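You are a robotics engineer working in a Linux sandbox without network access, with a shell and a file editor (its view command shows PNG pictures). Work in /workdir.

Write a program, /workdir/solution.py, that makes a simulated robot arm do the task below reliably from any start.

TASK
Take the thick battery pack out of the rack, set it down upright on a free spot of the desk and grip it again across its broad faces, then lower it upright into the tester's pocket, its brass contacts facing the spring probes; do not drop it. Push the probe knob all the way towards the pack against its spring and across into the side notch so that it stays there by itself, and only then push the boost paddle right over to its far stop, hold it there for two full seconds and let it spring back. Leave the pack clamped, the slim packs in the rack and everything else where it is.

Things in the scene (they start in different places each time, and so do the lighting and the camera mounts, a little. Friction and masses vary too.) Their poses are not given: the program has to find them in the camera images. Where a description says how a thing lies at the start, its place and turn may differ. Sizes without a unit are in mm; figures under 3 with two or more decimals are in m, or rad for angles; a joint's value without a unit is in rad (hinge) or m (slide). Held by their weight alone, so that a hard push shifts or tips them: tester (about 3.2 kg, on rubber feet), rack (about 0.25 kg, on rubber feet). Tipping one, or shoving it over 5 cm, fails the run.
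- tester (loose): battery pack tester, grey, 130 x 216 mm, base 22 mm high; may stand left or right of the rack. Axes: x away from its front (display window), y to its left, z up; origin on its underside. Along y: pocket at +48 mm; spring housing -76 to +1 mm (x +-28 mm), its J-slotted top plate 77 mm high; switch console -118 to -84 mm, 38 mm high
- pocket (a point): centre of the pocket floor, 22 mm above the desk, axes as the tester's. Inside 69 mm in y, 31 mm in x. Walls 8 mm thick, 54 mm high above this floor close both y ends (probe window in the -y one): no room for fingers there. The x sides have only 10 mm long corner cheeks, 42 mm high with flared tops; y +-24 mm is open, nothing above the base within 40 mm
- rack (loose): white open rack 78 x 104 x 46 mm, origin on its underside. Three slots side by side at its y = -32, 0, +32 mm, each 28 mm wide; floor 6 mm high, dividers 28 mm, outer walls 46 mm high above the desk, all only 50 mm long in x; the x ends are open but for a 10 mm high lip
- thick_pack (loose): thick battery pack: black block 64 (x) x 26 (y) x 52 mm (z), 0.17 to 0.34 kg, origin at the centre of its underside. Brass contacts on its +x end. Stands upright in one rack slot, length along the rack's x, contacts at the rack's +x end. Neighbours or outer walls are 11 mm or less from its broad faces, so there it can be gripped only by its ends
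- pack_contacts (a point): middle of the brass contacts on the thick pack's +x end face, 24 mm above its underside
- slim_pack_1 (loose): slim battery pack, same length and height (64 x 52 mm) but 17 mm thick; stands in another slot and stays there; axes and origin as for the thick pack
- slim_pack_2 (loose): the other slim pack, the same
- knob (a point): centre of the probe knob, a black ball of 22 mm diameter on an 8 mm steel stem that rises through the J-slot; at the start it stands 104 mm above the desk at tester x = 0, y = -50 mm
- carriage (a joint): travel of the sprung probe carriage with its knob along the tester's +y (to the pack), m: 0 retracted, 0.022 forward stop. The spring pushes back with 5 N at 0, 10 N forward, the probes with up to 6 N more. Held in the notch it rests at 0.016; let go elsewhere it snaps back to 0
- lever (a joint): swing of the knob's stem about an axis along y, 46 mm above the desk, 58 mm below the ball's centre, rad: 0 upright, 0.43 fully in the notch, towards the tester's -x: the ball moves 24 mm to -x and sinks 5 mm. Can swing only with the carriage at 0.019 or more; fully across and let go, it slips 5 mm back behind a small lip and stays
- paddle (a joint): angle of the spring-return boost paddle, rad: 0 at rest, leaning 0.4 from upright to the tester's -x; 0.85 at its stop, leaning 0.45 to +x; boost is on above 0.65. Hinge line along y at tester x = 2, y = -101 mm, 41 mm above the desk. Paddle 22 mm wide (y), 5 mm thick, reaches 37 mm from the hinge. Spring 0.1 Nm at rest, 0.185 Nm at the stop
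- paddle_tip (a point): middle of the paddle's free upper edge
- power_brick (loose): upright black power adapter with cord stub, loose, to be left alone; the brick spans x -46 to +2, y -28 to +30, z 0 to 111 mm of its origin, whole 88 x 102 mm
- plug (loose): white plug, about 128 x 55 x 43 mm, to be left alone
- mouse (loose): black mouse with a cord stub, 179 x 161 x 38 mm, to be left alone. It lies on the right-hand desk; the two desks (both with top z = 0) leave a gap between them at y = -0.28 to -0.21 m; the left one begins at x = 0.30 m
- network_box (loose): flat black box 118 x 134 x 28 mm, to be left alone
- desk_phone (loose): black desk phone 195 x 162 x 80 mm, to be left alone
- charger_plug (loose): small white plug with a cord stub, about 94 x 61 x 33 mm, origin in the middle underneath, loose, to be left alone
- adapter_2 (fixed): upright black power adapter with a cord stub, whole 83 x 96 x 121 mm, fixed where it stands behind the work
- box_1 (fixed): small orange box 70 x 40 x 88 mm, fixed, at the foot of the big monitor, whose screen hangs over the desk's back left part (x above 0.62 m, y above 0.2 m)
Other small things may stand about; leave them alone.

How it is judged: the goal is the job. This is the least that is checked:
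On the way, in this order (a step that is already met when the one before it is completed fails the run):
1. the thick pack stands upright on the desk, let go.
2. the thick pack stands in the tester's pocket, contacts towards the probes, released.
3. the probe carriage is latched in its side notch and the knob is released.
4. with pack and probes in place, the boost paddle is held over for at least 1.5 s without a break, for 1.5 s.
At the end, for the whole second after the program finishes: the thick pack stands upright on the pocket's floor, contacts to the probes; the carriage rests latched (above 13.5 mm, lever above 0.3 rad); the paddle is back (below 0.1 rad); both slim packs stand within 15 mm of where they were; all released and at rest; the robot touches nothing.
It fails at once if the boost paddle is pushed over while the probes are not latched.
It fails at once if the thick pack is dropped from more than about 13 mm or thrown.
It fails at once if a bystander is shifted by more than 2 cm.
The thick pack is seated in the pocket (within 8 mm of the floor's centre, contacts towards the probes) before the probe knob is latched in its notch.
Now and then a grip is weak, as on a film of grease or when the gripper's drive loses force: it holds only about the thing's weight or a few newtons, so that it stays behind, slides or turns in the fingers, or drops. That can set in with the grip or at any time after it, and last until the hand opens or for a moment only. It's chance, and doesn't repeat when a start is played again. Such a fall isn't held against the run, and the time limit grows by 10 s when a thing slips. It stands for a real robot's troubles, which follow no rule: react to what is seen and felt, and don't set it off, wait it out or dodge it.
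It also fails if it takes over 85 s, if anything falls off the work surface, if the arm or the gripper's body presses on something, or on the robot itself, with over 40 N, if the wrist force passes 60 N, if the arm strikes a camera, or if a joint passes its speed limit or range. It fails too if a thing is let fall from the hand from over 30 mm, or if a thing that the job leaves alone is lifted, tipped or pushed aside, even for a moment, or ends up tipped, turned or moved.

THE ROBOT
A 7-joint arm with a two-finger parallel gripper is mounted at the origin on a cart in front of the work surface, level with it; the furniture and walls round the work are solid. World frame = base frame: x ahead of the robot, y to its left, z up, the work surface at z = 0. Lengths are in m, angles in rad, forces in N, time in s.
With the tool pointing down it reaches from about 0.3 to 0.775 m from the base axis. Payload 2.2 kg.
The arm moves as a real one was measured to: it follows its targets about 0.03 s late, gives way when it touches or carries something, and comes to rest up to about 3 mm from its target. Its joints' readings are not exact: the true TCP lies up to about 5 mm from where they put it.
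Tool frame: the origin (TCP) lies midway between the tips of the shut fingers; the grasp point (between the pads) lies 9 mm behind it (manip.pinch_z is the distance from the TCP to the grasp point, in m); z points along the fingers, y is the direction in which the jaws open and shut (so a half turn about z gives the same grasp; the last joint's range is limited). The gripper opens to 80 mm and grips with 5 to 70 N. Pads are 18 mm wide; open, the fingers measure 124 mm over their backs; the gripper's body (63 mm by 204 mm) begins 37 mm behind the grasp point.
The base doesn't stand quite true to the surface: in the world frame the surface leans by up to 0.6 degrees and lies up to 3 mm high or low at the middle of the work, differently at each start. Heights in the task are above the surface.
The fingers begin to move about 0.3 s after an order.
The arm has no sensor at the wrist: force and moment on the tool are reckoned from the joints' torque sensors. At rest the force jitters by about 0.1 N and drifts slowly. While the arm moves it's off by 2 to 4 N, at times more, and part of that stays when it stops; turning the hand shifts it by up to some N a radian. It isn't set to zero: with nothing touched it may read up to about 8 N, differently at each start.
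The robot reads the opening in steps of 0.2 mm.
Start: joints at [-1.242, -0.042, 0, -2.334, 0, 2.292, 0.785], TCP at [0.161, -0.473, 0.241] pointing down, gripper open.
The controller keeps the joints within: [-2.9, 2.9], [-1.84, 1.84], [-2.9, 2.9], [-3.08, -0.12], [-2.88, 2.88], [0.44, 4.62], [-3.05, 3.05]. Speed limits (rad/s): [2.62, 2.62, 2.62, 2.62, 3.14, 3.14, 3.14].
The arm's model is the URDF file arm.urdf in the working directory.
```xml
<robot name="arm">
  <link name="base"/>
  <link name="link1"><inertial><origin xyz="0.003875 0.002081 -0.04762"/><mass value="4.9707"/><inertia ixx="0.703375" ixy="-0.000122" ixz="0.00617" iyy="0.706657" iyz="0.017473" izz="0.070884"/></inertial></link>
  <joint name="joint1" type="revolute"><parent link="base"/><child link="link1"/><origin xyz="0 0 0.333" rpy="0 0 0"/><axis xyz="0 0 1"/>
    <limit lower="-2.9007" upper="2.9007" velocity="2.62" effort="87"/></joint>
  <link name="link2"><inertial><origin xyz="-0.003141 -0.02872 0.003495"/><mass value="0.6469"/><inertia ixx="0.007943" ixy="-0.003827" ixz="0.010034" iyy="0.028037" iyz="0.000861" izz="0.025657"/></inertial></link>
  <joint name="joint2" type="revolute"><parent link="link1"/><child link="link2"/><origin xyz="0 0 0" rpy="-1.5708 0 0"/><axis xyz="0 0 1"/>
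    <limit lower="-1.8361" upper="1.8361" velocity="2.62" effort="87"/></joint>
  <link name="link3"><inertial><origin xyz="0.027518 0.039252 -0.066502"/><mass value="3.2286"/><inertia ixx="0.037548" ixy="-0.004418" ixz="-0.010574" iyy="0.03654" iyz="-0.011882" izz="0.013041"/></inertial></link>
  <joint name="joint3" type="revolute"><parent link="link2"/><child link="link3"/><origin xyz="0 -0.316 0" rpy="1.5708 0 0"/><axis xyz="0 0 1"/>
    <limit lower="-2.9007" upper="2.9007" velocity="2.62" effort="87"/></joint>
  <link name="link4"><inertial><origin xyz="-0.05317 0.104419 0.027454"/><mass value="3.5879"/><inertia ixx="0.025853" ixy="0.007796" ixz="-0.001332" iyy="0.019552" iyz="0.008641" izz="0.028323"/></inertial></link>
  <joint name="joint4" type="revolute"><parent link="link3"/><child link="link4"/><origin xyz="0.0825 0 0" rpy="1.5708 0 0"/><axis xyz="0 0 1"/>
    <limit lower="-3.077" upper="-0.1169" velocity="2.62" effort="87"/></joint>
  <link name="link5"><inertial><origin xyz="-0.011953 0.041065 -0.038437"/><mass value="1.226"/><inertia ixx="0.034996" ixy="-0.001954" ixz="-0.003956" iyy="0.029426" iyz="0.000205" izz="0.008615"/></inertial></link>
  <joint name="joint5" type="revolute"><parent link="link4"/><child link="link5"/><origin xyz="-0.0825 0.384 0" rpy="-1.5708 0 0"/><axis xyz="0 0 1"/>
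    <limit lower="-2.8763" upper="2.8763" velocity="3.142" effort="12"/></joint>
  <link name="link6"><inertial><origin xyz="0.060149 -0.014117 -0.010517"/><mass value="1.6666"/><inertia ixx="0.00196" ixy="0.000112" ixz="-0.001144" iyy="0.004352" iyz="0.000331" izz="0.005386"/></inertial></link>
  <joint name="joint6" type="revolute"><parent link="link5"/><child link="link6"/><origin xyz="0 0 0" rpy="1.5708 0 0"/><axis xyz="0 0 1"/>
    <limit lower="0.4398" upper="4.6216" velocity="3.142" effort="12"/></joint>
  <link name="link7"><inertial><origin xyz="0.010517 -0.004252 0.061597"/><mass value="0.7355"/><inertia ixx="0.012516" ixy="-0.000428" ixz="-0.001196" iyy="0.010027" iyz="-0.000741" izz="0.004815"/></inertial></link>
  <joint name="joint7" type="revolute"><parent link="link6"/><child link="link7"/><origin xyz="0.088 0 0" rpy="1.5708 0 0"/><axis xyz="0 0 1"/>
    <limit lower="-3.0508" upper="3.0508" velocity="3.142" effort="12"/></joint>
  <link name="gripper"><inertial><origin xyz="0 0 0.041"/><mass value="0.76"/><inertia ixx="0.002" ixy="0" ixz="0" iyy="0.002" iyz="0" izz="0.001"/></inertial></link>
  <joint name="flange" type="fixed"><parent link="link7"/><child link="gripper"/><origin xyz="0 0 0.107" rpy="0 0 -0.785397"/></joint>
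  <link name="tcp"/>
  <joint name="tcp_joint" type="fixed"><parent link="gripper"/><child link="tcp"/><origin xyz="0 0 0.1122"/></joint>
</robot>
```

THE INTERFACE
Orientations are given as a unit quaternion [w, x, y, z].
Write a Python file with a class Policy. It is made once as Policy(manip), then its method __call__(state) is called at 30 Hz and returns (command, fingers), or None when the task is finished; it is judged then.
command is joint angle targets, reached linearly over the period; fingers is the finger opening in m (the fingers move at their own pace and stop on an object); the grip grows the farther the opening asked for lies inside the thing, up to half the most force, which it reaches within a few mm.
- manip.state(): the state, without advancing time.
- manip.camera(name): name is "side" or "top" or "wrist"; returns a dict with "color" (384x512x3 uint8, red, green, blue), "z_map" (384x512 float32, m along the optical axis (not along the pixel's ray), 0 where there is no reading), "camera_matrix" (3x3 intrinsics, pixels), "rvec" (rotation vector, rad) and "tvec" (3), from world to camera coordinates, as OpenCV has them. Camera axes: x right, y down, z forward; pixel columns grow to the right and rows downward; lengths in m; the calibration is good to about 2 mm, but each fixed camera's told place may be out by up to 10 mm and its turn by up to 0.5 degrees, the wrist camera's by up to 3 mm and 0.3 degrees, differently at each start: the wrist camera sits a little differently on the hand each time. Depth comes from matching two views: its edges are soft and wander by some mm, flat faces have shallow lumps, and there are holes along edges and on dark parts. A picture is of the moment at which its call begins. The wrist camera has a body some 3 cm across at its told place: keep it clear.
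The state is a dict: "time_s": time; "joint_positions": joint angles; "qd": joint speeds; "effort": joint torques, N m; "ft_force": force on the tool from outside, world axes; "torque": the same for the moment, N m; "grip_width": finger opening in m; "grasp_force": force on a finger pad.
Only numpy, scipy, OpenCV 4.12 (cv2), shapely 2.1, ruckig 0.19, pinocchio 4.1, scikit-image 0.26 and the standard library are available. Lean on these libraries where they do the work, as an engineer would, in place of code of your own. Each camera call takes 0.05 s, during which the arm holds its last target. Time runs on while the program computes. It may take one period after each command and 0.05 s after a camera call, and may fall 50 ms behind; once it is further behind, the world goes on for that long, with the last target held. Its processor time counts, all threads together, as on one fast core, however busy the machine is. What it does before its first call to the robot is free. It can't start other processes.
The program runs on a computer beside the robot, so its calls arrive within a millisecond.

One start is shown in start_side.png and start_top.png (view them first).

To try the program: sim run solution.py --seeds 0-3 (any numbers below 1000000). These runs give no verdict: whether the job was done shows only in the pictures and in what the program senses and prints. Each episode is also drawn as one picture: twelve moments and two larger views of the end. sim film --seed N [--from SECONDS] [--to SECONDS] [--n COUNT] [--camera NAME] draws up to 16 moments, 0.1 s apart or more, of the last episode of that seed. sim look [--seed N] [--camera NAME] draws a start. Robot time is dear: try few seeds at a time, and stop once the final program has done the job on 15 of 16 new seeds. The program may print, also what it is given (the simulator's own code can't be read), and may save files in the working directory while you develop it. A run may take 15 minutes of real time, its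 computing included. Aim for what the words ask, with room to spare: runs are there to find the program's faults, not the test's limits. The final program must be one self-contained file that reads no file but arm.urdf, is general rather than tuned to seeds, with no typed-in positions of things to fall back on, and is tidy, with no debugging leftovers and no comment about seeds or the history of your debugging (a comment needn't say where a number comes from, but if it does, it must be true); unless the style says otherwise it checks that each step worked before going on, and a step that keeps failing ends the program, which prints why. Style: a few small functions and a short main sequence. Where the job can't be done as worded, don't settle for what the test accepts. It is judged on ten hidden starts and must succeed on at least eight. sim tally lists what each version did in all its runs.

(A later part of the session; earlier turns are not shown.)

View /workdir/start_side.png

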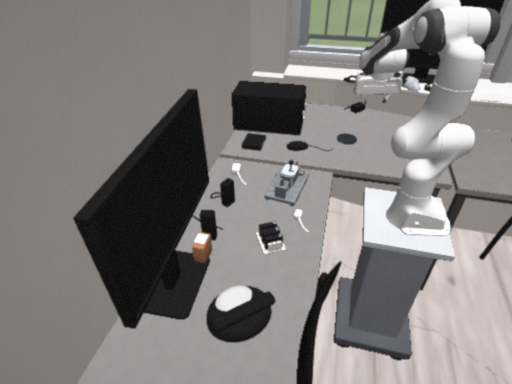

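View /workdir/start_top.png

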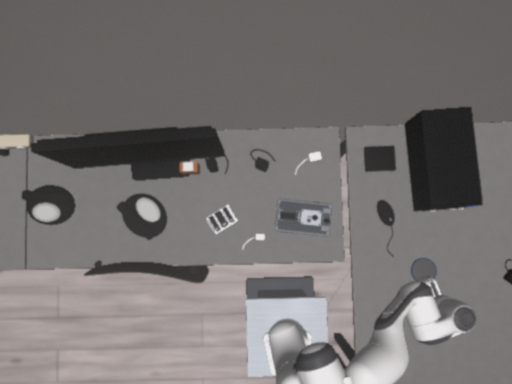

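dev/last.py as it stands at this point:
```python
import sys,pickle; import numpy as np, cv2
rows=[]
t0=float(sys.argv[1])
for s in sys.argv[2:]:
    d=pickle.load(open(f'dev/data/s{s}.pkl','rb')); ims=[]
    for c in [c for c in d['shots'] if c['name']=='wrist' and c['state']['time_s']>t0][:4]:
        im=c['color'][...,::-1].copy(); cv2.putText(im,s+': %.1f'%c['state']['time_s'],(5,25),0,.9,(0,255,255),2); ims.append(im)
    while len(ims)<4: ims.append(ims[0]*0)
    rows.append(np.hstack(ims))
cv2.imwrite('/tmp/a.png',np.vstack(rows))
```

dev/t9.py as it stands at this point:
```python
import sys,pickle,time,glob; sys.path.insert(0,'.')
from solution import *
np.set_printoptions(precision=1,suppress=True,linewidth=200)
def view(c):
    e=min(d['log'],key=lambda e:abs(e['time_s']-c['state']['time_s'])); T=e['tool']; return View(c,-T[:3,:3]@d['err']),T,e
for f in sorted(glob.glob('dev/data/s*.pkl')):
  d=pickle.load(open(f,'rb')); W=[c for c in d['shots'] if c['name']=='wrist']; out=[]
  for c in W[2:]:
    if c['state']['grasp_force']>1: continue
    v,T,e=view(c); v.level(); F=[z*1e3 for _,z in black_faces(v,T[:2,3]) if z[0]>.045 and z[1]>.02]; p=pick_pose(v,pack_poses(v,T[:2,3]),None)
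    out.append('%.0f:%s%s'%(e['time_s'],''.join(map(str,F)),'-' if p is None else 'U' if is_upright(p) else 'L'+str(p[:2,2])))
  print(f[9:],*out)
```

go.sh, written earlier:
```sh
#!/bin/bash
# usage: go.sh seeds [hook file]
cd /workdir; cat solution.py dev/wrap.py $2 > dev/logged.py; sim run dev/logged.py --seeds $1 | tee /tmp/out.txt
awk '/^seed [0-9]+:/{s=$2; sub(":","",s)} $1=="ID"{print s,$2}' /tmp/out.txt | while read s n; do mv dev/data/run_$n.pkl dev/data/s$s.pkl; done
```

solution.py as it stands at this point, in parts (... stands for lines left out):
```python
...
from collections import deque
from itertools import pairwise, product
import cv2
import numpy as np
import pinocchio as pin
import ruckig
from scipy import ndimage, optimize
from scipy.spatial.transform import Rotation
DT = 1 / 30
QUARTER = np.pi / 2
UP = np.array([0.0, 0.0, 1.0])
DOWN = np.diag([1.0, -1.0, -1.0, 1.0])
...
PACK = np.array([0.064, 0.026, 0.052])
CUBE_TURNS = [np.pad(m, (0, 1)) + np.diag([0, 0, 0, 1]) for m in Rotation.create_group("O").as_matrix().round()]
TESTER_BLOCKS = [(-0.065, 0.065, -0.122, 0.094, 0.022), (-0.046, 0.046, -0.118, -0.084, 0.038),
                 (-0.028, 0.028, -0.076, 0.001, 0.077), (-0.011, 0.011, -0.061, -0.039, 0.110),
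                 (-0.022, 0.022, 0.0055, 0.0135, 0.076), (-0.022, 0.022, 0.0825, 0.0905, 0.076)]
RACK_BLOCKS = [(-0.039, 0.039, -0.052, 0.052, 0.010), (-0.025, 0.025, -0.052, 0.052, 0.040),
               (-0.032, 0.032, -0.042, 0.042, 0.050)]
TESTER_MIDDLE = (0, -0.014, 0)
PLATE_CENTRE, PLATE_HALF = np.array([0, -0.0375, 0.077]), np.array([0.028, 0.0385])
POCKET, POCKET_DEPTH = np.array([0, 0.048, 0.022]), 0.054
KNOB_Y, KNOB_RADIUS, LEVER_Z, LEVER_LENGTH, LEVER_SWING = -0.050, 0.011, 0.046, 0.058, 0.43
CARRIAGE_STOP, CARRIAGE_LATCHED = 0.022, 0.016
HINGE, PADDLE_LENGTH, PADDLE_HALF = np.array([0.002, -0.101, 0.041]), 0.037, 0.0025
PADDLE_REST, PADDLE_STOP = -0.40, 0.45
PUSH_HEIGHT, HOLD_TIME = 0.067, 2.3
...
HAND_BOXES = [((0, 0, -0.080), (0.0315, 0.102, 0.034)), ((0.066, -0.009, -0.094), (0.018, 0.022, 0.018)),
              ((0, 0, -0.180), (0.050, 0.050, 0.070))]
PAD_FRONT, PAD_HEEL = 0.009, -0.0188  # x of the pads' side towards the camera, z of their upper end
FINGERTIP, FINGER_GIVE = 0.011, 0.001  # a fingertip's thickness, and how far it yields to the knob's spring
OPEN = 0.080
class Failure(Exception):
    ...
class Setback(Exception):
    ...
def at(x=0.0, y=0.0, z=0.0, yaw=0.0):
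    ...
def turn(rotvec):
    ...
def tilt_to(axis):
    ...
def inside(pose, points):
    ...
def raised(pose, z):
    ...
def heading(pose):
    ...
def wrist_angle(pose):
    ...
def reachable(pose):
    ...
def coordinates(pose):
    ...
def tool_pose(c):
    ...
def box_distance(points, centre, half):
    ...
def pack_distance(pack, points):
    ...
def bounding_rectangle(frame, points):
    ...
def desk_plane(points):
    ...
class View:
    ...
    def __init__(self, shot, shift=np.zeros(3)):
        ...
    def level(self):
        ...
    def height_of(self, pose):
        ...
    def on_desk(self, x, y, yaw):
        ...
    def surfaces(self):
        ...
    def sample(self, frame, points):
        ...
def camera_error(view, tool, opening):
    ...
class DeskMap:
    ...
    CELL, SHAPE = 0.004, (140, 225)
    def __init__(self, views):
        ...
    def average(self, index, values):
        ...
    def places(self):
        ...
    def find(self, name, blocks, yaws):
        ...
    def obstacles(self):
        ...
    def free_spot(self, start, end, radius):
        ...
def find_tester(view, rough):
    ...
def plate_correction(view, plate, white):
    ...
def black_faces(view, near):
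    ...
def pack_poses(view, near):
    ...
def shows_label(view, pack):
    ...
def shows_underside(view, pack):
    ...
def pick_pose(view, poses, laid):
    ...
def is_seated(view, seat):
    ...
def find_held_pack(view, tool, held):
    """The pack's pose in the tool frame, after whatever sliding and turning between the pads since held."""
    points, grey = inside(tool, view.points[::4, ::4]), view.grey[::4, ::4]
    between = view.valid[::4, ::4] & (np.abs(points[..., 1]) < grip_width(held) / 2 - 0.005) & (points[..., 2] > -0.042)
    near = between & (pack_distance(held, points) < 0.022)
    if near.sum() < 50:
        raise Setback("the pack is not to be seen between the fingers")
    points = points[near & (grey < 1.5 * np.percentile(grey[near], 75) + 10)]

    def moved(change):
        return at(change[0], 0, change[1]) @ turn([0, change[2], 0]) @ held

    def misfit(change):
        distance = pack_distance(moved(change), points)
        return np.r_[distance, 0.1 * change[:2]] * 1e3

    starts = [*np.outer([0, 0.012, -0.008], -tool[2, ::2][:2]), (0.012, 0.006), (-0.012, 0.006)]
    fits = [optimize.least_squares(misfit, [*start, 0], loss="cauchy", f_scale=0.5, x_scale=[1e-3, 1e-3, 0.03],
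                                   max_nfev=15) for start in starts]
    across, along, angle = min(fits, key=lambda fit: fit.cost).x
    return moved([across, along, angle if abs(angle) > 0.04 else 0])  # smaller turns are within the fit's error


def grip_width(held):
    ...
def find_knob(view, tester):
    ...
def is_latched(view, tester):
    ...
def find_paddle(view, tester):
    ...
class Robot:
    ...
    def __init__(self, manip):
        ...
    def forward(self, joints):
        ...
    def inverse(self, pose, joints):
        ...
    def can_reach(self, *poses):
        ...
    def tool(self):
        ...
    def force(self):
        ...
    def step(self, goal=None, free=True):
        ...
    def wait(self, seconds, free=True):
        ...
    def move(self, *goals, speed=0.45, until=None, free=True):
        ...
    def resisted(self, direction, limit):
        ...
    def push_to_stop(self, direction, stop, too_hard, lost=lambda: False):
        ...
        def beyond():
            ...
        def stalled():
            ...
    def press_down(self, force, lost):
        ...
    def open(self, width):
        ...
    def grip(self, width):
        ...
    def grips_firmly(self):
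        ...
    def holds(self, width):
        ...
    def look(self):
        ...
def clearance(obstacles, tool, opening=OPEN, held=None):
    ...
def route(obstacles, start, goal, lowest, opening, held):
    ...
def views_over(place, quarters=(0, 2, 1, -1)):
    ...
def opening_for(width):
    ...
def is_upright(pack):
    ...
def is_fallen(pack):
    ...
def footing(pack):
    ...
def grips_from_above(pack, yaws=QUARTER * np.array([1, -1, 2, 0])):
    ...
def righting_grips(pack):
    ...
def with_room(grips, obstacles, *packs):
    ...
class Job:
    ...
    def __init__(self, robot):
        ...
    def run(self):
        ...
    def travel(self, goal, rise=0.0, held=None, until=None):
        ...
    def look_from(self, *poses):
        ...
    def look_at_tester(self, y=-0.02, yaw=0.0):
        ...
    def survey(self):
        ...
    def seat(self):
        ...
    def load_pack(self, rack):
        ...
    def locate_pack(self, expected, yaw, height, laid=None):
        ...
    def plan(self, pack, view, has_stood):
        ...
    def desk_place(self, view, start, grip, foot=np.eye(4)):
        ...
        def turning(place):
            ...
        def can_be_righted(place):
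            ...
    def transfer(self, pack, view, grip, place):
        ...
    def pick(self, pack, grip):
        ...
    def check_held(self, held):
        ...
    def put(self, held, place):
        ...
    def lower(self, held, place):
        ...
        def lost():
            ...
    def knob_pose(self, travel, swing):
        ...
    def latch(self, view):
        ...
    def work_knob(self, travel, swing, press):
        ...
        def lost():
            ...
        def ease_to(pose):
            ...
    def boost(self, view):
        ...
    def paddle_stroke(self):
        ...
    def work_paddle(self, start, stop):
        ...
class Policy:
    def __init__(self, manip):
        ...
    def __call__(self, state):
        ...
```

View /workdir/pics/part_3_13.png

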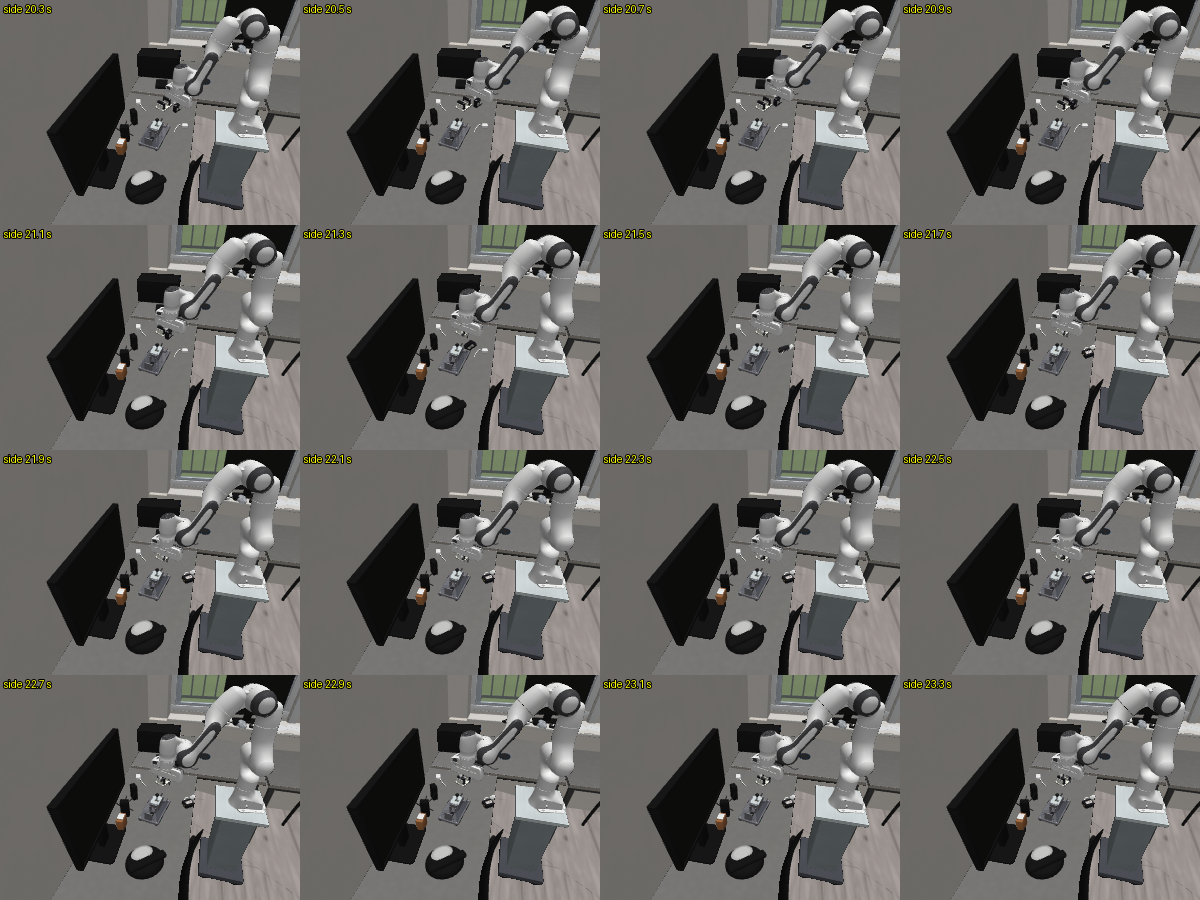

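```bash
cd /workdir && cat > dev/t8.py <<'EOF'
import sys,pickle,time; sys.path.insert(0,'.')
import solution
from solution import *
np.set_printoptions(precision=2,suppress=True,linewidth=200)
ls=optimize.least_squares; rec=[]
def spy(*a,**k):
    r=ls(*a,**k); rec.append(r); return r
solution.optimize.least_squares=spy
class M:
    pinch_z=.0088
    def state(s): return d['log'][0]
def view(c):
    e=min(d['log'],key=lambda e:abs(e['time_s']-c['state']['time_s'])); T=e['tool']; return View(c,-T[:3,:3]@d['err']),T,e
for s in map(int,sys.argv[1:]):
  d=pickle.load(open(f'dev/data/s{s}.pkl','rb')); W=[c for c in d['shots'] if c['name']=='wrist']
  r=Robot(M()); j=Job(r); j.map=DeskMap([View(c) for c in d['shots'] if c['name']=='top'][:2]); j.obstacles=j.map.obstacles(); j.tester=W[-1]['tester']
  h=None
  for c in W[2:]:
    v,T,e=view(c)
    if c['state']['grasp_force']<5:
        r.state=e; r.goal=e['goal']; r.joints=np.array(e['joint_positions']); v.level(); p=pick_pose(v,pack_poses(v,T[:2,3]),None)
        if p is not None:
            try: g,pl=j.plan(p,v,abs(v.height_of(p))<.003); h=np.linalg.inv(g)
            except Failure: pass
    elif h is not None and abs(grip_width(h)-e['grip_width'])<.005:
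        rec.clear(); o=find_held_pack(v,T,h)
        print(s,round(e['time_s'],1),'lean %.1f'%np.arccos(-h[2,2]),(o-h)[:3,3]*1e3,' | '.join('%.1f (%.0f %.0f %.2f)'%(f.cost,f.x[0]*1e3,f.x[1]*1e3,f.x[2]) for f in rec), len(rec[0].fun))
EOF
python dev/t8.py 14 44 43 10 27 17 4 12 13 26 16
```

```text
14 9.7 lean 0.0 [-0.32  0.   -0.04] 403.8 (-0 -0 0.00) | 403.8 (-0 -0 0.00) | 403.8 (-0 -0 0.00) | 530.9 (1 -0 -0.06) | 403.8 (-0 -0 0.00) 1650
14 19.3 lean 0.8 [9.63 0.   9.3 ] 639.4 (1 1 0.01) | 606.4 (10 9 0.02) | 639.7 (1 1 0.01) | 606.4 (10 9 0.02) | 639.4 (1 1 0.01) 1665
14 32.0 lean 0.8 [9.57 0.   9.23] 646.4 (1 1 0.00) | 617.1 (10 9 0.02) | 646.4 (1 1 0.00) | 617.1 (10 9 0.02) | 637.1 (21 -2 -0.00) 1667
14 44.7 lean 0.8 [10.19  0.    8.59] 599.7 (3 2 0.04) | 552.8 (10 9 0.02) | 599.7 (3 2 0.04) | 552.8 (10 9 0.02) | 599.7 (3 2 0.04) 1617
14 57.4 lean 0.8 [9.49 0.   9.3 ] 642.8 (1 1 -0.01) | 619.5 (9 9 0.02) | 642.8 (1 1 -0.01) | 619.5 (9 9 0.02) | 640.9 (21 -2 -0.00) 1668
14 70.0 lean 0.8 [9.58 0.   9.2 ] 646.4 (1 0 -0.01) | 622.6 (10 9 0.02) | 646.4 (1 0 -0.01) | 622.6 (10 9 0.02) | 646.4 (1 0 -0.01) 1668
44 8.6 lean 0.0 [-0.79  0.    0.08] 394.5 (-1 0 -0.01) | 396.2 (-1 0 -0.01) | 394.5 (-1 0 -0.01) | 643.4 (-5 -3 -0.77) | 394.5 (-1 0 -0.01) 1581
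44 15.9 lean 0.8 [4.99 0.   5.98] 69.6 (-0 0 -0.01) | 68.4 (5 6 -0.01) | 69.6 (-0 0 -0.01) | 68.4 (5 6 -0.01) | 68.5 (-2 -1 -0.00) 761
44 51.5 lean 1.6 [-0.27  0.   -0.26] 129.7 (-0 -0 -0.00) | 129.7 (-0 -0 -0.00) | 129.7 (-0 -0 -0.00) | 261.5 (16 0 -0.03) | 129.7 (-0 -0 -0.00) 791
44 55.3 lean 1.6 [-0.23  0.   -0.16] 33.2 (-0 -0 -0.00) | 33.2 (-0 -0 -0.00) | 33.2 (-0 -0 -0.00) | 174.2 (16 0 -0.02) | 33.2 (-0 -0 -0.00) 561
44 63.2 lean 1.6 [  5.07   0.   -19.55] 64.3 (1 1 -0.81) | 63.7 (1 1 -0.81) | 65.0 (0 -0 0.76) | 63.7 (1 1 -0.81) | 64.0 (1 1 0.76) 767
43 8.2 lean 0.0 [-0.75  0.   -0.02] 418.3 (-1 -0 0.01) | 666.1 (-1 -0 -0.43) | 418.3 (-1 -0 0.01) | 639.0 (0 0 -0.64) | 418.3 (-1 -0 0.01) 1620
43 16.0 lean 0.0 [ 0.72  0.   -0.09] 159.7 (1 -0 0.02) | 159.7 (1 -0 0.02) | 159.7 (1 -0 0.02) | 163.4 (0 -0 0.03) | 159.7 (1 -0 0.02) 852
43 17.7 lean 0.0 [0.61 0.   0.04] 45.7 (1 0 0.01) | 45.7 (1 0 0.01) | 45.7 (1 0 0.01) | 45.7 (1 0 0.01) | 45.7 (1 0 0.01) 610
10 9.3 lean 0.0 [ 6.4   0.   13.84] 539.8 (2 14 0.17) | 542.9 (0 14 0.06) | 540.0 (2 14 0.18) | 541.8 (6 14 0.01) | 545.6 (2 14 0.20) 1637
10 15.9 lean 0.0 [-0.79  0.    0.1 ] 444.8 (-1 0 0.02) | 444.8 (-1 0 0.02) | 444.8 (-1 0 0.02) | 444.8 (-1 0 0.02) | 444.8 (-1 0 0.02) 1873
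10 18.4 lean 0.0 [-1.25  0.    0.04] 81.2 (-1 0 0.00) | 81.2 (-1 0 0.00) | 81.2 (-1 0 0.00) | 81.2 (-1 0 0.00) | 81.2 (-1 0 0.00) 1222
10 26.3 lean 0.0 [-0.09  0.    0.04] 147.8 (-0 0 0.02) | 147.8 (-0 0 0.02) | 147.8 (-0 0 0.02) | 147.8 (-0 0 0.02) | 147.8 (-0 0 0.02) 754
10 28.2 lean 0.0 [-0.13  0.    0.04] 44.5 (-0 0 0.00) | 44.5 (-0 0 0.00) | 44.5 (-0 0 0.00) | 61.5 (1 0 -0.00) | 44.5 (-0 0 0.00) 559
27 9.2 lean 0.0 [-1.3  0.   0.3] 395.5 (-1 0 0.01) | 395.5 (-1 0 0.01) | 395.5 (-1 0 0.01) | 571.4 (-0 0 -0.62) | 395.5 (-1 0 0.01) 1479
27 11.4 lean 0.0 [-1.51  0.    0.44] 76.6 (-2 0 0.00) | 76.6 (-2 0 0.00) | 76.6 (-2 0 0.00) | 76.6 (-2 0 0.00) | 76.6 (-2 0 0.00) 1196
27 19.0 lean 0.0 [-0.85  0.   14.11] 60.5 (-1 14 0.01) | 60.5 (-1 14 0.01) | 60.6 (-1 14 0.01) | 62.2 (-1 14 0.01) | 60.5 (-1 14 0.01) 583
27 25.2 lean 0.0 [-0.3   0.    0.64] 153.0 (-0 1 0.02) | 153.0 (-0 1 0.02) | 153.0 (-0 1 0.02) | 253.7 (23 0 0.01) | 153.0 (-0 1 0.02) 792
27 28.2 lean 0.0 [-0.47  0.    0.77] 46.6 (-0 1 0.00) | 46.6 (-0 1 0.00) | 46.6 (-0 1 0.00) | 46.6 (-0 1 0.00) | 46.6 (-0 1 0.00) 552
17 8.7 lean 0.3 [ 19.69   0.   -19.18] 617.1 (9 4 0.59) | 617.1 (9 4 0.60) | 617.2 (9 4 0.59) | 619.8 (9 5 0.59) | 470.7 (3 -2 0.96) 1743
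17 11.0 lean 0.3 [-19.34   0.     9.26] 94.1 (-4 9 -0.60) | 352.3 (5 7 0.11) | 136.1 (-13 -7 0.98) | 189.2 (11 0 0.95) | 197.1 (14 2 0.94) 1061
17 18.4 lean 0.0 [0.47 0.   0.16] 167.4 (0 0 0.01) | 167.4 (0 0 0.01) | 167.4 (0 0 0.01) | 277.2 (24 -0 0.01) | 167.4 (0 0 0.01) 864
17 18.8 lean 0.0 [0.67 0.   4.94] 144.3 (1 5 0.01) | 144.3 (1 5 0.01) | 144.3 (1 5 0.01) | 144.3 (1 5 0.01) | 144.3 (1 5 0.01) 822
17 21.0 lean 0.0 [0.48 0.   5.06] 49.7 (0 5 -0.00) | 49.7 (0 5 -0.00) | 49.7 (0 5 -0.00) | 49.7 (0 5 -0.00) | 49.7 (0 5 -0.00) 593
4 8.5 lean 0.0 [-0.48  0.   -0.08] 399.2 (-0 -0 0.03) | 399.2 (-0 -0 0.03) | 399.2 (-0 -0 0.03) | 399.2 (-0 -0 0.03) | 399.2 (-0 -0 0.03) 1808
4 11.2 lean 0.0 [-0.82  0.   -0.04] 107.1 (-1 -0 0.00) | 107.1 (-1 -0 0.00) | 107.1 (-1 -0 0.00) | 107.1 (-1 -0 0.00) | 107.1 (-1 -0 0.00) 1460
4 19.1 lean 0.0 [-0.74  0.   -0.01] 152.9 (-1 -0 0.01) | 152.9 (-1 -0 0.01) | 152.9 (-1 -0 0.01) | 152.9 (-1 -0 0.01) | 152.9 (-1 -0 0.01) 792
4 20.9 lean 0.0 [13.91  0.   11.26] 41.8 (14 11 0.01) | 41.8 (14 11 0.01) | 317.8 (8 10 0.76) | 41.8 (14 11 0.01) | 41.8 (14 11 0.01) 616
4 22.1 lean 0.0 [13.65  0.   11.36] 48.2 (14 11 -0.01) | 41.8 (14 11 -0.01) | 319.8 (8 10 0.71) | 41.8 (14 11 -0.01) | 41.8 (14 11 -0.01) 616
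4 24.4 lean 0.0 [13.85  0.   11.22] 44.3 (14 11 0.01) | 43.6 (14 11 0.00) | 321.3 (8 9 0.70) | 43.6 (14 11 0.00) | 43.6 (14 11 0.00) 620
4 32.0 lean 0.0 [-0.64  0.   -0.38] 159.7 (-1 -0 0.02) | 159.7 (-1 -0 0.02) | 159.7 (-1 -0 0.02) | 277.0 (26 -1 0.01) | 159.7 (-1 -0 0.02) 805
4 33.7 lean 0.0 [-0.64  0.   -0.27] 43.4 (-1 -0 -0.00) | 43.4 (-1 -0 -0.00) | 43.4 (-1 -0 -0.00) | 43.4 (-1 -0 -0.00) | 43.4 (-1 -0 -0.00) 572
12 9.1 lean 0.0 [0.55 0.   0.2 ] 424.5 (1 0 0.03) | 424.5 (1 0 0.03) | 424.5 (1 0 0.03) | 424.5 (1 0 0.03) | 424.5 (1 0 0.03) 2016
12 11.3 lean 0.0 [0.14 0.   0.3 ] 103.4 (0 0 0.00) | 103.4 (0 0 0.00) | 103.4 (0 0 0.00) | 103.4 (0 0 0.00) | 103.4 (0 0 0.00) 1450
12 19.2 lean 0.0 [0.63 0.   0.39] 160.9 (1 0 0.02) | 160.9 (1 0 0.02) | 160.9 (1 0 0.02) | 278.5 (22 -0 0.02) | 160.9 (1 0 0.02) 882
12 28.9 lean 1.6 [-0.18  0.    0.13] 611.3 (-0 0 -0.00) | 611.3 (-0 0 -0.01) | 611.3 (-0 0 -0.01) | 1010.7 (20 -2 -0.38) | 611.3 (-0 0 -0.00) 2233
12 34.3 lean 1.6 [-0.41  0.    0.24] 106.3 (-0 0 -0.00) | 106.3 (-0 0 -0.00) | 106.3 (-0 0 -0.00) | 106.3 (-0 0 -0.00) | 106.3 (-0 0 -0.00) 1331
12 54.2 lean 0.8 [0.71 0.   0.72] 411.0 (0 0 -0.00) | 412.4 (-1 -1 0.00) | 409.8 (1 1 -0.00) | 409.8 (1 1 -0.00) | 412.4 (-1 -1 0.00) 2050
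12 58.0 lean 0.8 [0.97 0.   0.76] 161.1 (1 1 0.00) | 170.2 (-1 -1 0.01) | 170.2 (-1 -1 0.01) | 161.1 (1 1 0.00) | 170.2 (-1 -1 0.01) 1637
12 66.1 lean 0.0 [-1.03  0.    0.15] 173.8 (-1 0 0.01) | 173.8 (-1 0 0.01) | 173.8 (-1 0 0.01) | 173.9 (-1 0 0.02) | 173.8 (-1 0 0.01) 860
12 69.3 lean 0.0 [-1.05  0.    0.29] 43.0 (-1 0 0.00) | 43.0 (-1 0 0.00) | 43.0 (-1 0 0.00) | 43.0 (-1 0 0.00) | 43.0 (-1 0 0.00) 613
13 8.8 lean 0.0 [-0.98  0.    0.25] 418.2 (-1 0 -0.01) | 418.2 (-1 0 -0.01) | 418.2 (-1 0 -0.01) | 658.6 (-0 0 -0.64) | 418.2 (-1 0 -0.01) 1665
13 11.7 lean 0.0 [-0.9   0.    0.28] 82.3 (-1 0 0.00) | 82.3 (-1 0 0.00) | 82.3 (-1 0 0.00) | 82.4 (-1 0 0.00) | 82.3 (-1 0 0.00) 1368
13 19.5 lean 0.0 [ -0.74   0.   -10.08] 190.9 (-1 -10 0.01) | 313.3 (21 -10 0.01) | 190.9 (-1 -10 0.01) | 313.3 (21 -10 0.01) | 190.9 (-1 -10 0.01) 889
13 58.0 lean 0.0 [ 0.3   0.   -9.52] 183.7 (0 -10 0.02) | 183.7 (0 -10 0.02) | 183.7 (0 -10 0.02) | 303.2 (21 -10 0.01) | 183.7 (0 -10 0.02) 892
13 60.9 lean 0.0 [ 0.21  0.   -9.38] 52.6 (0 -9 0.01) | 52.6 (0 -9 0.01) | 52.6 (0 -9 0.01) | 171.1 (21 -9 -0.01) | 52.6 (0 -9 0.01) 630
26 9.2 lean 0.3 [  2.74   0.   -10.2 ] 414.5 (3 -10 0.02) | 414.5 (3 -10 0.02) | 414.5 (3 -10 0.02) | 414.5 (3 -10 0.02) | 967.3 (22 -10 0.48) 1828
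26 11.6 lean 0.3 [  2.71   0.   -10.18] 439.9 (3 -10 0.01) | 1382.6 (-2 14 0.21) | 439.9 (3 -10 0.01) | 439.9 (3 -10 0.01) | 439.9 (3 -10 0.01) 1802
26 19.5 lean 0.0 [ 0.04  0.   -0.05] 153.8 (0 -0 0.01) | 153.8 (0 -0 0.01) | 153.8 (0 -0 0.01) | 273.2 (23 -0 0.01) | 153.8 (0 -0 0.01) 822
26 21.3 lean 0.0 [-0.02  0.    0.11] 41.5 (-0 0 0.00) | 41.5 (-0 0 0.00) | 41.5 (-0 0 0.00) | 41.5 (-0 0 0.00) | 41.5 (-0 0 0.00) 585
16 8.5 lean 0.0 [0.17 0.   0.34] 418.7 (0 0 0.01) | 418.7 (0 0 0.01) | 418.7 (0 0 0.01) | 655.8 (-1 -0 -0.66) | 418.7 (0 0 0.01) 1702
16 11.7 lean 0.0 [-0.12  0.    0.32] 86.5 (-0 0 0.01) | 86.5 (-0 0 0.01) | 86.5 (-0 0 0.01) | 86.5 (-0 0 0.01) | 86.5 (-0 0 0.01) 1417
16 19.5 lean 0.3 [-20.5   0.   -0.3] 41.6 (1 -0 -0.59) | 41.6 (1 -0 -0.59) | 41.6 (1 -0 -0.59) | 41.6 (1 -0 -0.59) | 41.6 (1 -0 -0.59) 502
16 21.3 lean 0.3 [-20.7    0.    -0.31] 46.2 (0 -0 -0.60) | 46.2 (0 -0 -0.60) | 46.2 (0 -0 -0.60) | 46.2 (0 -0 -0.60) | 47.2 (0 -0 -0.59) 502
```

```bash
cd /workdir && python - <<'EOF'
s=open('solution.py').read()
s=s.replace("""    across, along, angle = min(fits, key=lambda fit: fit.cost).x
""","""    # With only one face in view many poses fit alike, so the fit from no slip wins unless another is clearly better.
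    across, along, angle = min(fits, key=lambda fit: fit.cost * (0.75 if fit is fits[0] else 1)).x
""")
open('solution.py','w').write(s)
EOF
python dev/t8.py 14 44 10 27 4 | cut -c1-50 | awk '{print}' | head -40; dev/go.sh 14,44 dev/hook_drop1.py
```

```text
14 9.7 lean 0.0 [-0.32  0.   -0.04] 403.8 (-0 -0 0
14 19.3 lean 0.8 [0.77 0.   0.63] 639.4 (1 1 0.01)
14 32.0 lean 0.8 [0.66 0.   0.57] 646.4 (1 1 0.00)
14 44.7 lean 0.8 [4.02 0.   2.82] 599.7 (3 2 0.04)
14 57.4 lean 0.8 [0.57 0.   0.55] 642.8 (1 1 -0.01
14 70.0 lean 0.8 [0.66 0.   0.43] 646.4 (1 0 -0.01
44 8.6 lean 0.0 [-0.79  0.    0.08] 394.5 (-1 0 -0
44 15.9 lean 0.8 [-0.39  0.    0.37] 69.6 (-0 0 -0
44 51.5 lean 1.6 [-0.27  0.   -0.26] 129.7 (-0 -0 
44 55.3 lean 1.6 [-0.23  0.   -0.16] 33.2 (-0 -0 -
44 63.2 lean 1.6 [  4.81   0.   -19.83] 64.3 (1 1 
10 9.3 lean 0.0 [ 6.4   0.   13.84] 539.8 (2 14 0.
10 15.9 lean 0.0 [-0.79  0.    0.1 ] 444.8 (-1 0 0
10 18.4 lean 0.0 [-1.25  0.    0.04] 81.2 (-1 0 0.
10 26.3 lean 0.0 [-0.09  0.    0.04] 147.8 (-0 0 0
10 28.2 lean 0.0 [-0.13  0.    0.04] 44.5 (-0 0 0.
27 9.2 lean 0.0 [-1.3  0.   0.3] 395.5 (-1 0 0.01)
27 11.4 lean 0.0 [-1.51  0.    0.44] 76.6 (-2 0 0.
27 19.0 lean 0.0 [-0.85  0.   14.11] 60.5 (-1 14 0
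27 25.2 lean 0.0 [-0.3   0.    0.64] 153.0 (-0 1 0
27 28.2 lean 0.0 [-0.47  0.    0.77] 46.6 (-0 1 0.
4 8.5 lean 0.0 [-0.48  0.   -0.08] 399.2 (-0 -0 0.
4 11.2 lean 0.0 [-0.82  0.   -0.04] 107.1 (-1 -0 0
4 19.1 lean 0.0 [-0.74  0.   -0.01] 152.9 (-1 -0 0
4 20.9 lean 0.0 [13.91  0.   11.26] 41.8 (14 11 0.
4 22.1 lean 0.0 [14.13  0.   11.35] 48.2 (14 11 -0
4 24.4 lean 0.0 [13.7   0.   11.22] 44.3 (14 11 0.
4 32.0 lean 0.0 [-0.64  0.   -0.38] 159.7 (-1 -0 0
4 33.7 lean 0.0 [-0.64  0.   -0.27] 43.4 (-1 -0 -0
seed 14: ran (59.39 s, 1.32 s of it while the program computed)
  peaks (forces smoothed over 0.04 s; joint_speed as a share of its limit): {'wrist_N': 31.61, 'joint_speed': 0.78}
  printed:
     tester 4.0 moved [-4.8 -7.7 -0.1] 2.7 deg knob -0.0 -0.00
     plan 6.7 stood False [ 433.  -172.9    7.4] up 1.00 grip yaw 1.57 lean 0.00 z 26 to [451.5 205.6   2. ]
     HOOK drop in carry 1 at 10.6
    Trying again: the pack is not to be seen between the fingers.
     plan 14.6 stood False [389.6 -29.6  14. ] up -0.01 grip yaw 1.57 lean 0.80 z 26 to [427.5 233.6  -1. ]
     lowered 24.5 True [0.5 0.8 1.7] dF [4.5 4.2 8.5]
     plan 27.6 stood True [425.9 232.3  -0.3] up 1.00 grip yaw 3.14 lean 0.00 z 26 to [514.9 451.9  21.9]
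     lowered 35.0 True [-0.1  0.2 -0. ] dF [2.4 1.1 4.5]
     tester 38.0 moved [1.  0.3 0.2] -0.0 deg knob -0.1 0.00
     stop True 0.9 mm 18.0 N
     tester 47.4 moved [ 0.  0. -0.] 0.0 deg knob 15.2 0.43
     stop True 1.3 mm 8.8 N
     tester 58.0 moved [-0.9 -0.3 -0. ] 0.0 deg knob 15.3 0.42
    Done: the pack is clamped and the paddle was held and is back.
     WEAK at [10.7]
    ID 123319 cam [-2.6  1.  -0.8]
seed 44: ran (20.63 s, 1.9 s of it while the program computed)
  peaks (forces smoothed over 0.04 s; joint_speed as a share of its limit): {'wrist_N': 4.75, 'joint_speed': 0.64}
  printed:
     tester 3.4 moved [-10.    2.9   0.4] -0.8 deg knob -0.1 -0.00
     plan 5.4 stood False [468.8 224.    4.3] up 1.00 grip yaw 1.57 lean 0.00 z 26 to [395.4 373.2  -3.8]
     HOOK drop in carry 1 at 9.6
    Trying again: the pack is not to be seen between the fingers.
    Stopped: there is no room to grip the pack.
     WEAK at [9.6]
    ID 122729 cam [-1.2 -1.8 -2.4]
seed 14 drawn, picture: /workdir/pics/film_99_14.png
seed 44 drawn, picture: /workdir/pics/film_99_44.png
2 run
```

```bash
cd /workdir && python dev/last.py 9.7 44; sim tally | tail -3
```

View /workdir/pics/film_99_44.png

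```text
version 12, dev/logged.py: 3 runs, on seeds 14,43-44; peak wrist force 27 N, highest fall 62 mm, largest shift of a thing to be left alone 0 mm
version 13, dev/logged.py: 2 runs, on seeds 14,44; peak wrist force 32 N, highest fall 56 mm, largest shift of a thing to be left alone 0 mm
The program as it stands hasn't run.
```

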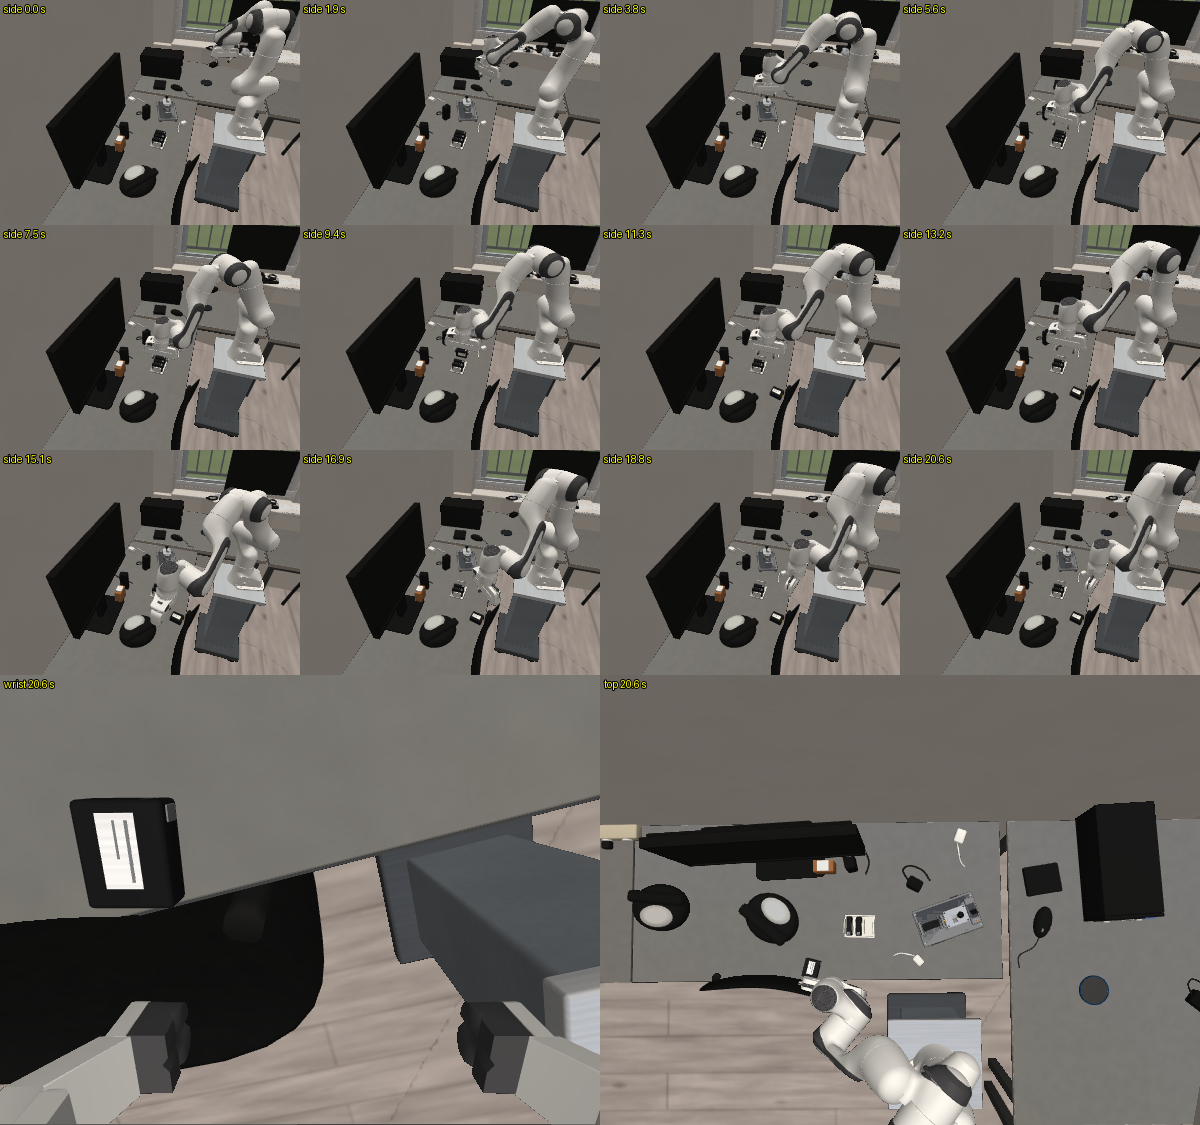

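```bash
cd /workdir && cat > dev/t9.py <<'EOF'
import sys,pickle,time; sys.path.insert(0,'.')
from solution import *
np.set_printoptions(precision=3,suppress=True,linewidth=200)
class M:
    pinch_z=.0088
    def state(s): return d['log'][0]
def view(c):
    e=min(d['log'],key=lambda e:abs(e['time_s']-c['state']['time_s'])); T=e['tool']; return View(c,-T[:3,:3]@d['err']),T,e
d=pickle.load(open(f'dev/data/s44.pkl','rb')); W=[c for c in d['shots'] if c['name']=='wrist']
r=Robot(M()); j=Job(r); j.map=DeskMap([View(c) for c in d['shots'] if c['name']=='top'][:2]); j.obstacles=j.map.obstacles(); j.tester=W[-1]['tester']
v,T,e=view(W[-1]); r.state=e; r.goal=e['goal']; r.joints=np.array(e['joint_positions']); v.level(); p=pick_pose(v,pack_poses(v,T[:2,3]),None); print(p, v.plane)
seen=v.surfaces(); seen=seen[inside(T,seen)[:,2]>.005]; seen=seen[pack_distance(p,seen)>.005]
mp=j.obstacles[(j.obstacles[:,2]>.085)|(pack_distance(p,j.obstacles)>.055)]
print(len(seen),seen.min(0),seen.max(0))
for g in righting_grips(p)+grips_from_above(p):
    t=p@g; o=opening_for(grip_width(g.T)); print(t[:3,2],t[:3,1],'%.3f %.3f'%(clearance(seen,t,o),clearance(mp,t,o)),reachable(t),r.can_reach(t), j.desk_place(v,p,g,footing(p)[0]) is not None)
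EOF
python dev/t9.py
```

```text
[[-0.97  -0.003 -0.244  0.332]
 [ 0.244 -0.01  -0.97   0.444]
 [ 0.    -1.     0.01   0.008]
 [ 0.     0.     0.     1.   ]] [-0.003 -0.01  -0.   ]
1966 [0.224 0.328 0.002] [0.293 0.505 0.106]
[ 0.168  0.669 -0.724] [-0.97   0.244  0.   ] -0.031 -0.031 True False False
[ 0.168  0.669 -0.724] [ 0.97  -0.244 -0.   ] -0.031 -0.031 True True False
[ 0.168  0.669 -0.724] [-0.97   0.244  0.   ] -0.031 -0.026 True False False
[ 0.168  0.669 -0.724] [ 0.97  -0.244 -0.   ] -0.031 -0.026 True True False
[-0.003 -0.01  -1.   ] [-0.244 -0.97   0.01 ] 0.023 0.016 True True False
[-0.003 -0.01  -1.   ] [ 0.244  0.97  -0.01 ] -0.013 -0.014 True True False
[-0.003 -0.01  -1.   ] [ 0.97  -0.244 -0.   ] -0.031 -0.030 True True False
[-0.003 -0.01  -1.   ] [-0.97   0.244  0.   ] -0.031 -0.030 True True False
[-0.003 -0.01  -1.   ] [-0.244 -0.97   0.01 ] 0.023 0.016 True True False
[-0.003 -0.01  -1.   ] [ 0.244  0.97  -0.01 ] -0.013 -0.014 True True False
[-0.003 -0.01  -1.   ] [ 0.97  -0.244 -0.   ] -0.031 -0.030 True True False
[-0.003 -0.01  -1.   ] [-0.97   0.244  0.   ] -0.031 -0.030 True True False
[-0.289  0.063 -0.955] [-0.244 -0.97   0.01 ] 0.029 0.021 True True False
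[ 0.284 -0.081 -0.955] [ 0.244  0.97  -0.01 ] -0.009 -0.006 True True False
[-0.075 -0.296 -0.952] [ 0.97  -0.244 -0.   ] -0.031 -0.031 True True False
[ 0.069  0.277 -0.958] [-0.97   0.244  0.   ] -0.023 -0.031 True True False
[-0.289  0.063 -0.955] [-0.244 -0.97   0.01 ] 0.029 0.021 True True False
[ 0.284 -0.081 -0.955] [ 0.244  0.97  -0.01 ] -0.009 -0.006 True True False
[-0.075 -0.296 -0.952] [ 0.97  -0.244 -0.   ] -0.031 -0.031 True True False
[ 0.069  0.277 -0.958] [-0.97   0.244  0.   ] -0.023 -0.031 True True False
[ 0.284 -0.081 -0.955] [-0.244 -0.97   0.01 ] -0.009 -0.006 True True False
[-0.289  0.063 -0.955] [ 0.244  0.97  -0.01 ] 0.012 0.007 True True False
[ 0.069  0.277 -0.958] [ 0.97  -0.244 -0.   ] -0.023 -0.031 True True False
[-0.075 -0.296 -0.952] [-0.97   0.244  0.   ] -0.031 -0.031 True True False
[ 0.284 -0.081 -0.955] [-0.244 -0.97   0.01 ] -0.009 -0.006 True True False
[-0.289  0.063 -0.955] [ 0.244  0.97  -0.01 ] 0.012 0.007 True True False
[ 0.069  0.277 -0.958] [ 0.97  -0.244 -0.   ] -0.023 -0.031 True True False
[-0.075 -0.296 -0.952] [-0.97   0.244  0.   ] -0.031 -0.031 True True False
```

```bash
cd /workdir && cat >> dev/t9.py <<'EOF'
print('----')
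g=grips_from_above(p)[0]; foot=footing(p)[0]
spot=j.map.free_spot(p[:2,3],j.seat[:2,3],.11); print(spot)
for yaw in np.radians(np.arange(0,360,15)):
    pl=v.on_desk(*spot,yaw)@np.linalg.inv(foot)
    print('%.0f'%np.degrees(yaw),'%.3f'%clearance(j.obstacles,pl@g),r.can_reach(p@g,pl@g),[('%.3f %.1f'%(clearance(j.obstacles,t),wrist_angle(t)),r.can_reach(t)) for t in pl@np.array(righting_grips(pl))])
EOF
python dev/t9.py | sed -n '/----/,$p'
```

```text
----
[0.394 0.39 ]
0 0.010 True [('-0.009 1.6', True), ('-0.009 -1.6', True), ('-0.014 1.6', True), ('-0.014 -1.6', True)]
15 0.005 True [('-0.012 1.3', True), ('-0.012 -1.8', True), ('-0.012 1.3', True), ('-0.012 -1.8', True)]
30 0.004 True [('-0.010 1.0', True), ('-0.009 -2.1', True), ('-0.012 1.0', True), ('-0.009 -2.1', True)]
45 0.006 True [('-0.018 0.8', True), ('-0.008 -2.4', True), ('-0.013 0.8', True), ('-0.008 -2.4', True)]
60 0.012 True [('-0.017 0.5', True), ('-0.017 -2.6', True), ('-0.022 0.5', True), ('-0.022 -2.6', True)]
75 0.007 True [('-0.016 0.3', True), ('-0.016 -2.9', True), ('-0.022 0.3', True), ('-0.022 -2.9', True)]
90 0.012 True [('-0.014 -0.0', True), ('-0.014 3.1', False), ('-0.017 0.0', True), ('-0.017 -3.1', True)]
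105 0.009 True [('-0.009 -0.3', True), ('-0.009 2.9', False), ('-0.010 -0.3', True), ('-0.010 2.9', False)]
120 0.012 True [('-0.012 -0.5', True), ('-0.012 2.6', False), ('-0.014 -0.5', True), ('-0.014 2.6', False)]
135 0.011 True [('-0.016 -0.8', True), ('-0.016 2.3', False), ('-0.019 -0.8', True), ('-0.019 2.4', False)]
150 0.012 True [('-0.017 -1.1', True), ('-0.017 2.1', False), ('-0.023 -1.0', True), ('-0.023 2.1', False)]
165 0.013 True [('-0.019 -1.3', True), ('-0.019 1.8', False), ('-0.022 -1.3', True), ('-0.022 1.8', False)]
180 0.010 False [('-0.016 -1.6', True), ('-0.016 1.6', False), ('-0.022 -1.6', True), ('-0.022 1.6', False)]
195 0.005 True [('-0.011 -1.8', True), ('-0.010 1.3', False), ('-0.014 -1.8', True), ('-0.014 1.3', False)]
210 0.004 True [('-0.010 -2.1', False), ('-0.010 1.0', False), ('-0.013 -2.1', False), ('-0.013 1.0', False)]
225 0.006 True [('-0.009 -2.4', False), ('-0.009 0.8', False), ('-0.012 -2.4', False), ('-0.012 0.8', False)]
240 0.012 True [('-0.003 -2.6', False), ('-0.003 0.5', False), ('-0.002 -2.6', False), ('-0.002 0.5', False)]
255 0.007 True [('-0.008 -2.9', False), ('-0.008 0.3', True), ('-0.012 -2.9', False), ('-0.012 0.2', True)]
270 0.012 True [('0.001 3.1', True), ('0.006 -0.0', True), ('-0.004 3.1', True), ('0.000 -0.0', True)]
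285 0.009 True [('-0.002 2.9', True), ('0.000 -0.3', True), ('-0.005 2.9', True), ('-0.002 -0.3', True)]
300 0.012 True [('-0.014 2.6', True), ('0.003 -0.5', True), ('-0.012 2.6', True), ('-0.001 -0.5', True)]
315 0.011 True [('-0.013 2.4', True), ('0.002 -0.8', True), ('-0.016 2.3', True), ('-0.000 -0.8', True)]
330 0.012 True [('0.001 2.1', True), ('0.002 -1.0', True), ('0.000 2.1', True), ('0.000 -1.1', True)]
345 0.013 True [('-0.000 1.8', True), ('-0.000 -1.3', True), ('-0.006 1.8', True), ('-0.006 -1.3', True)]
```

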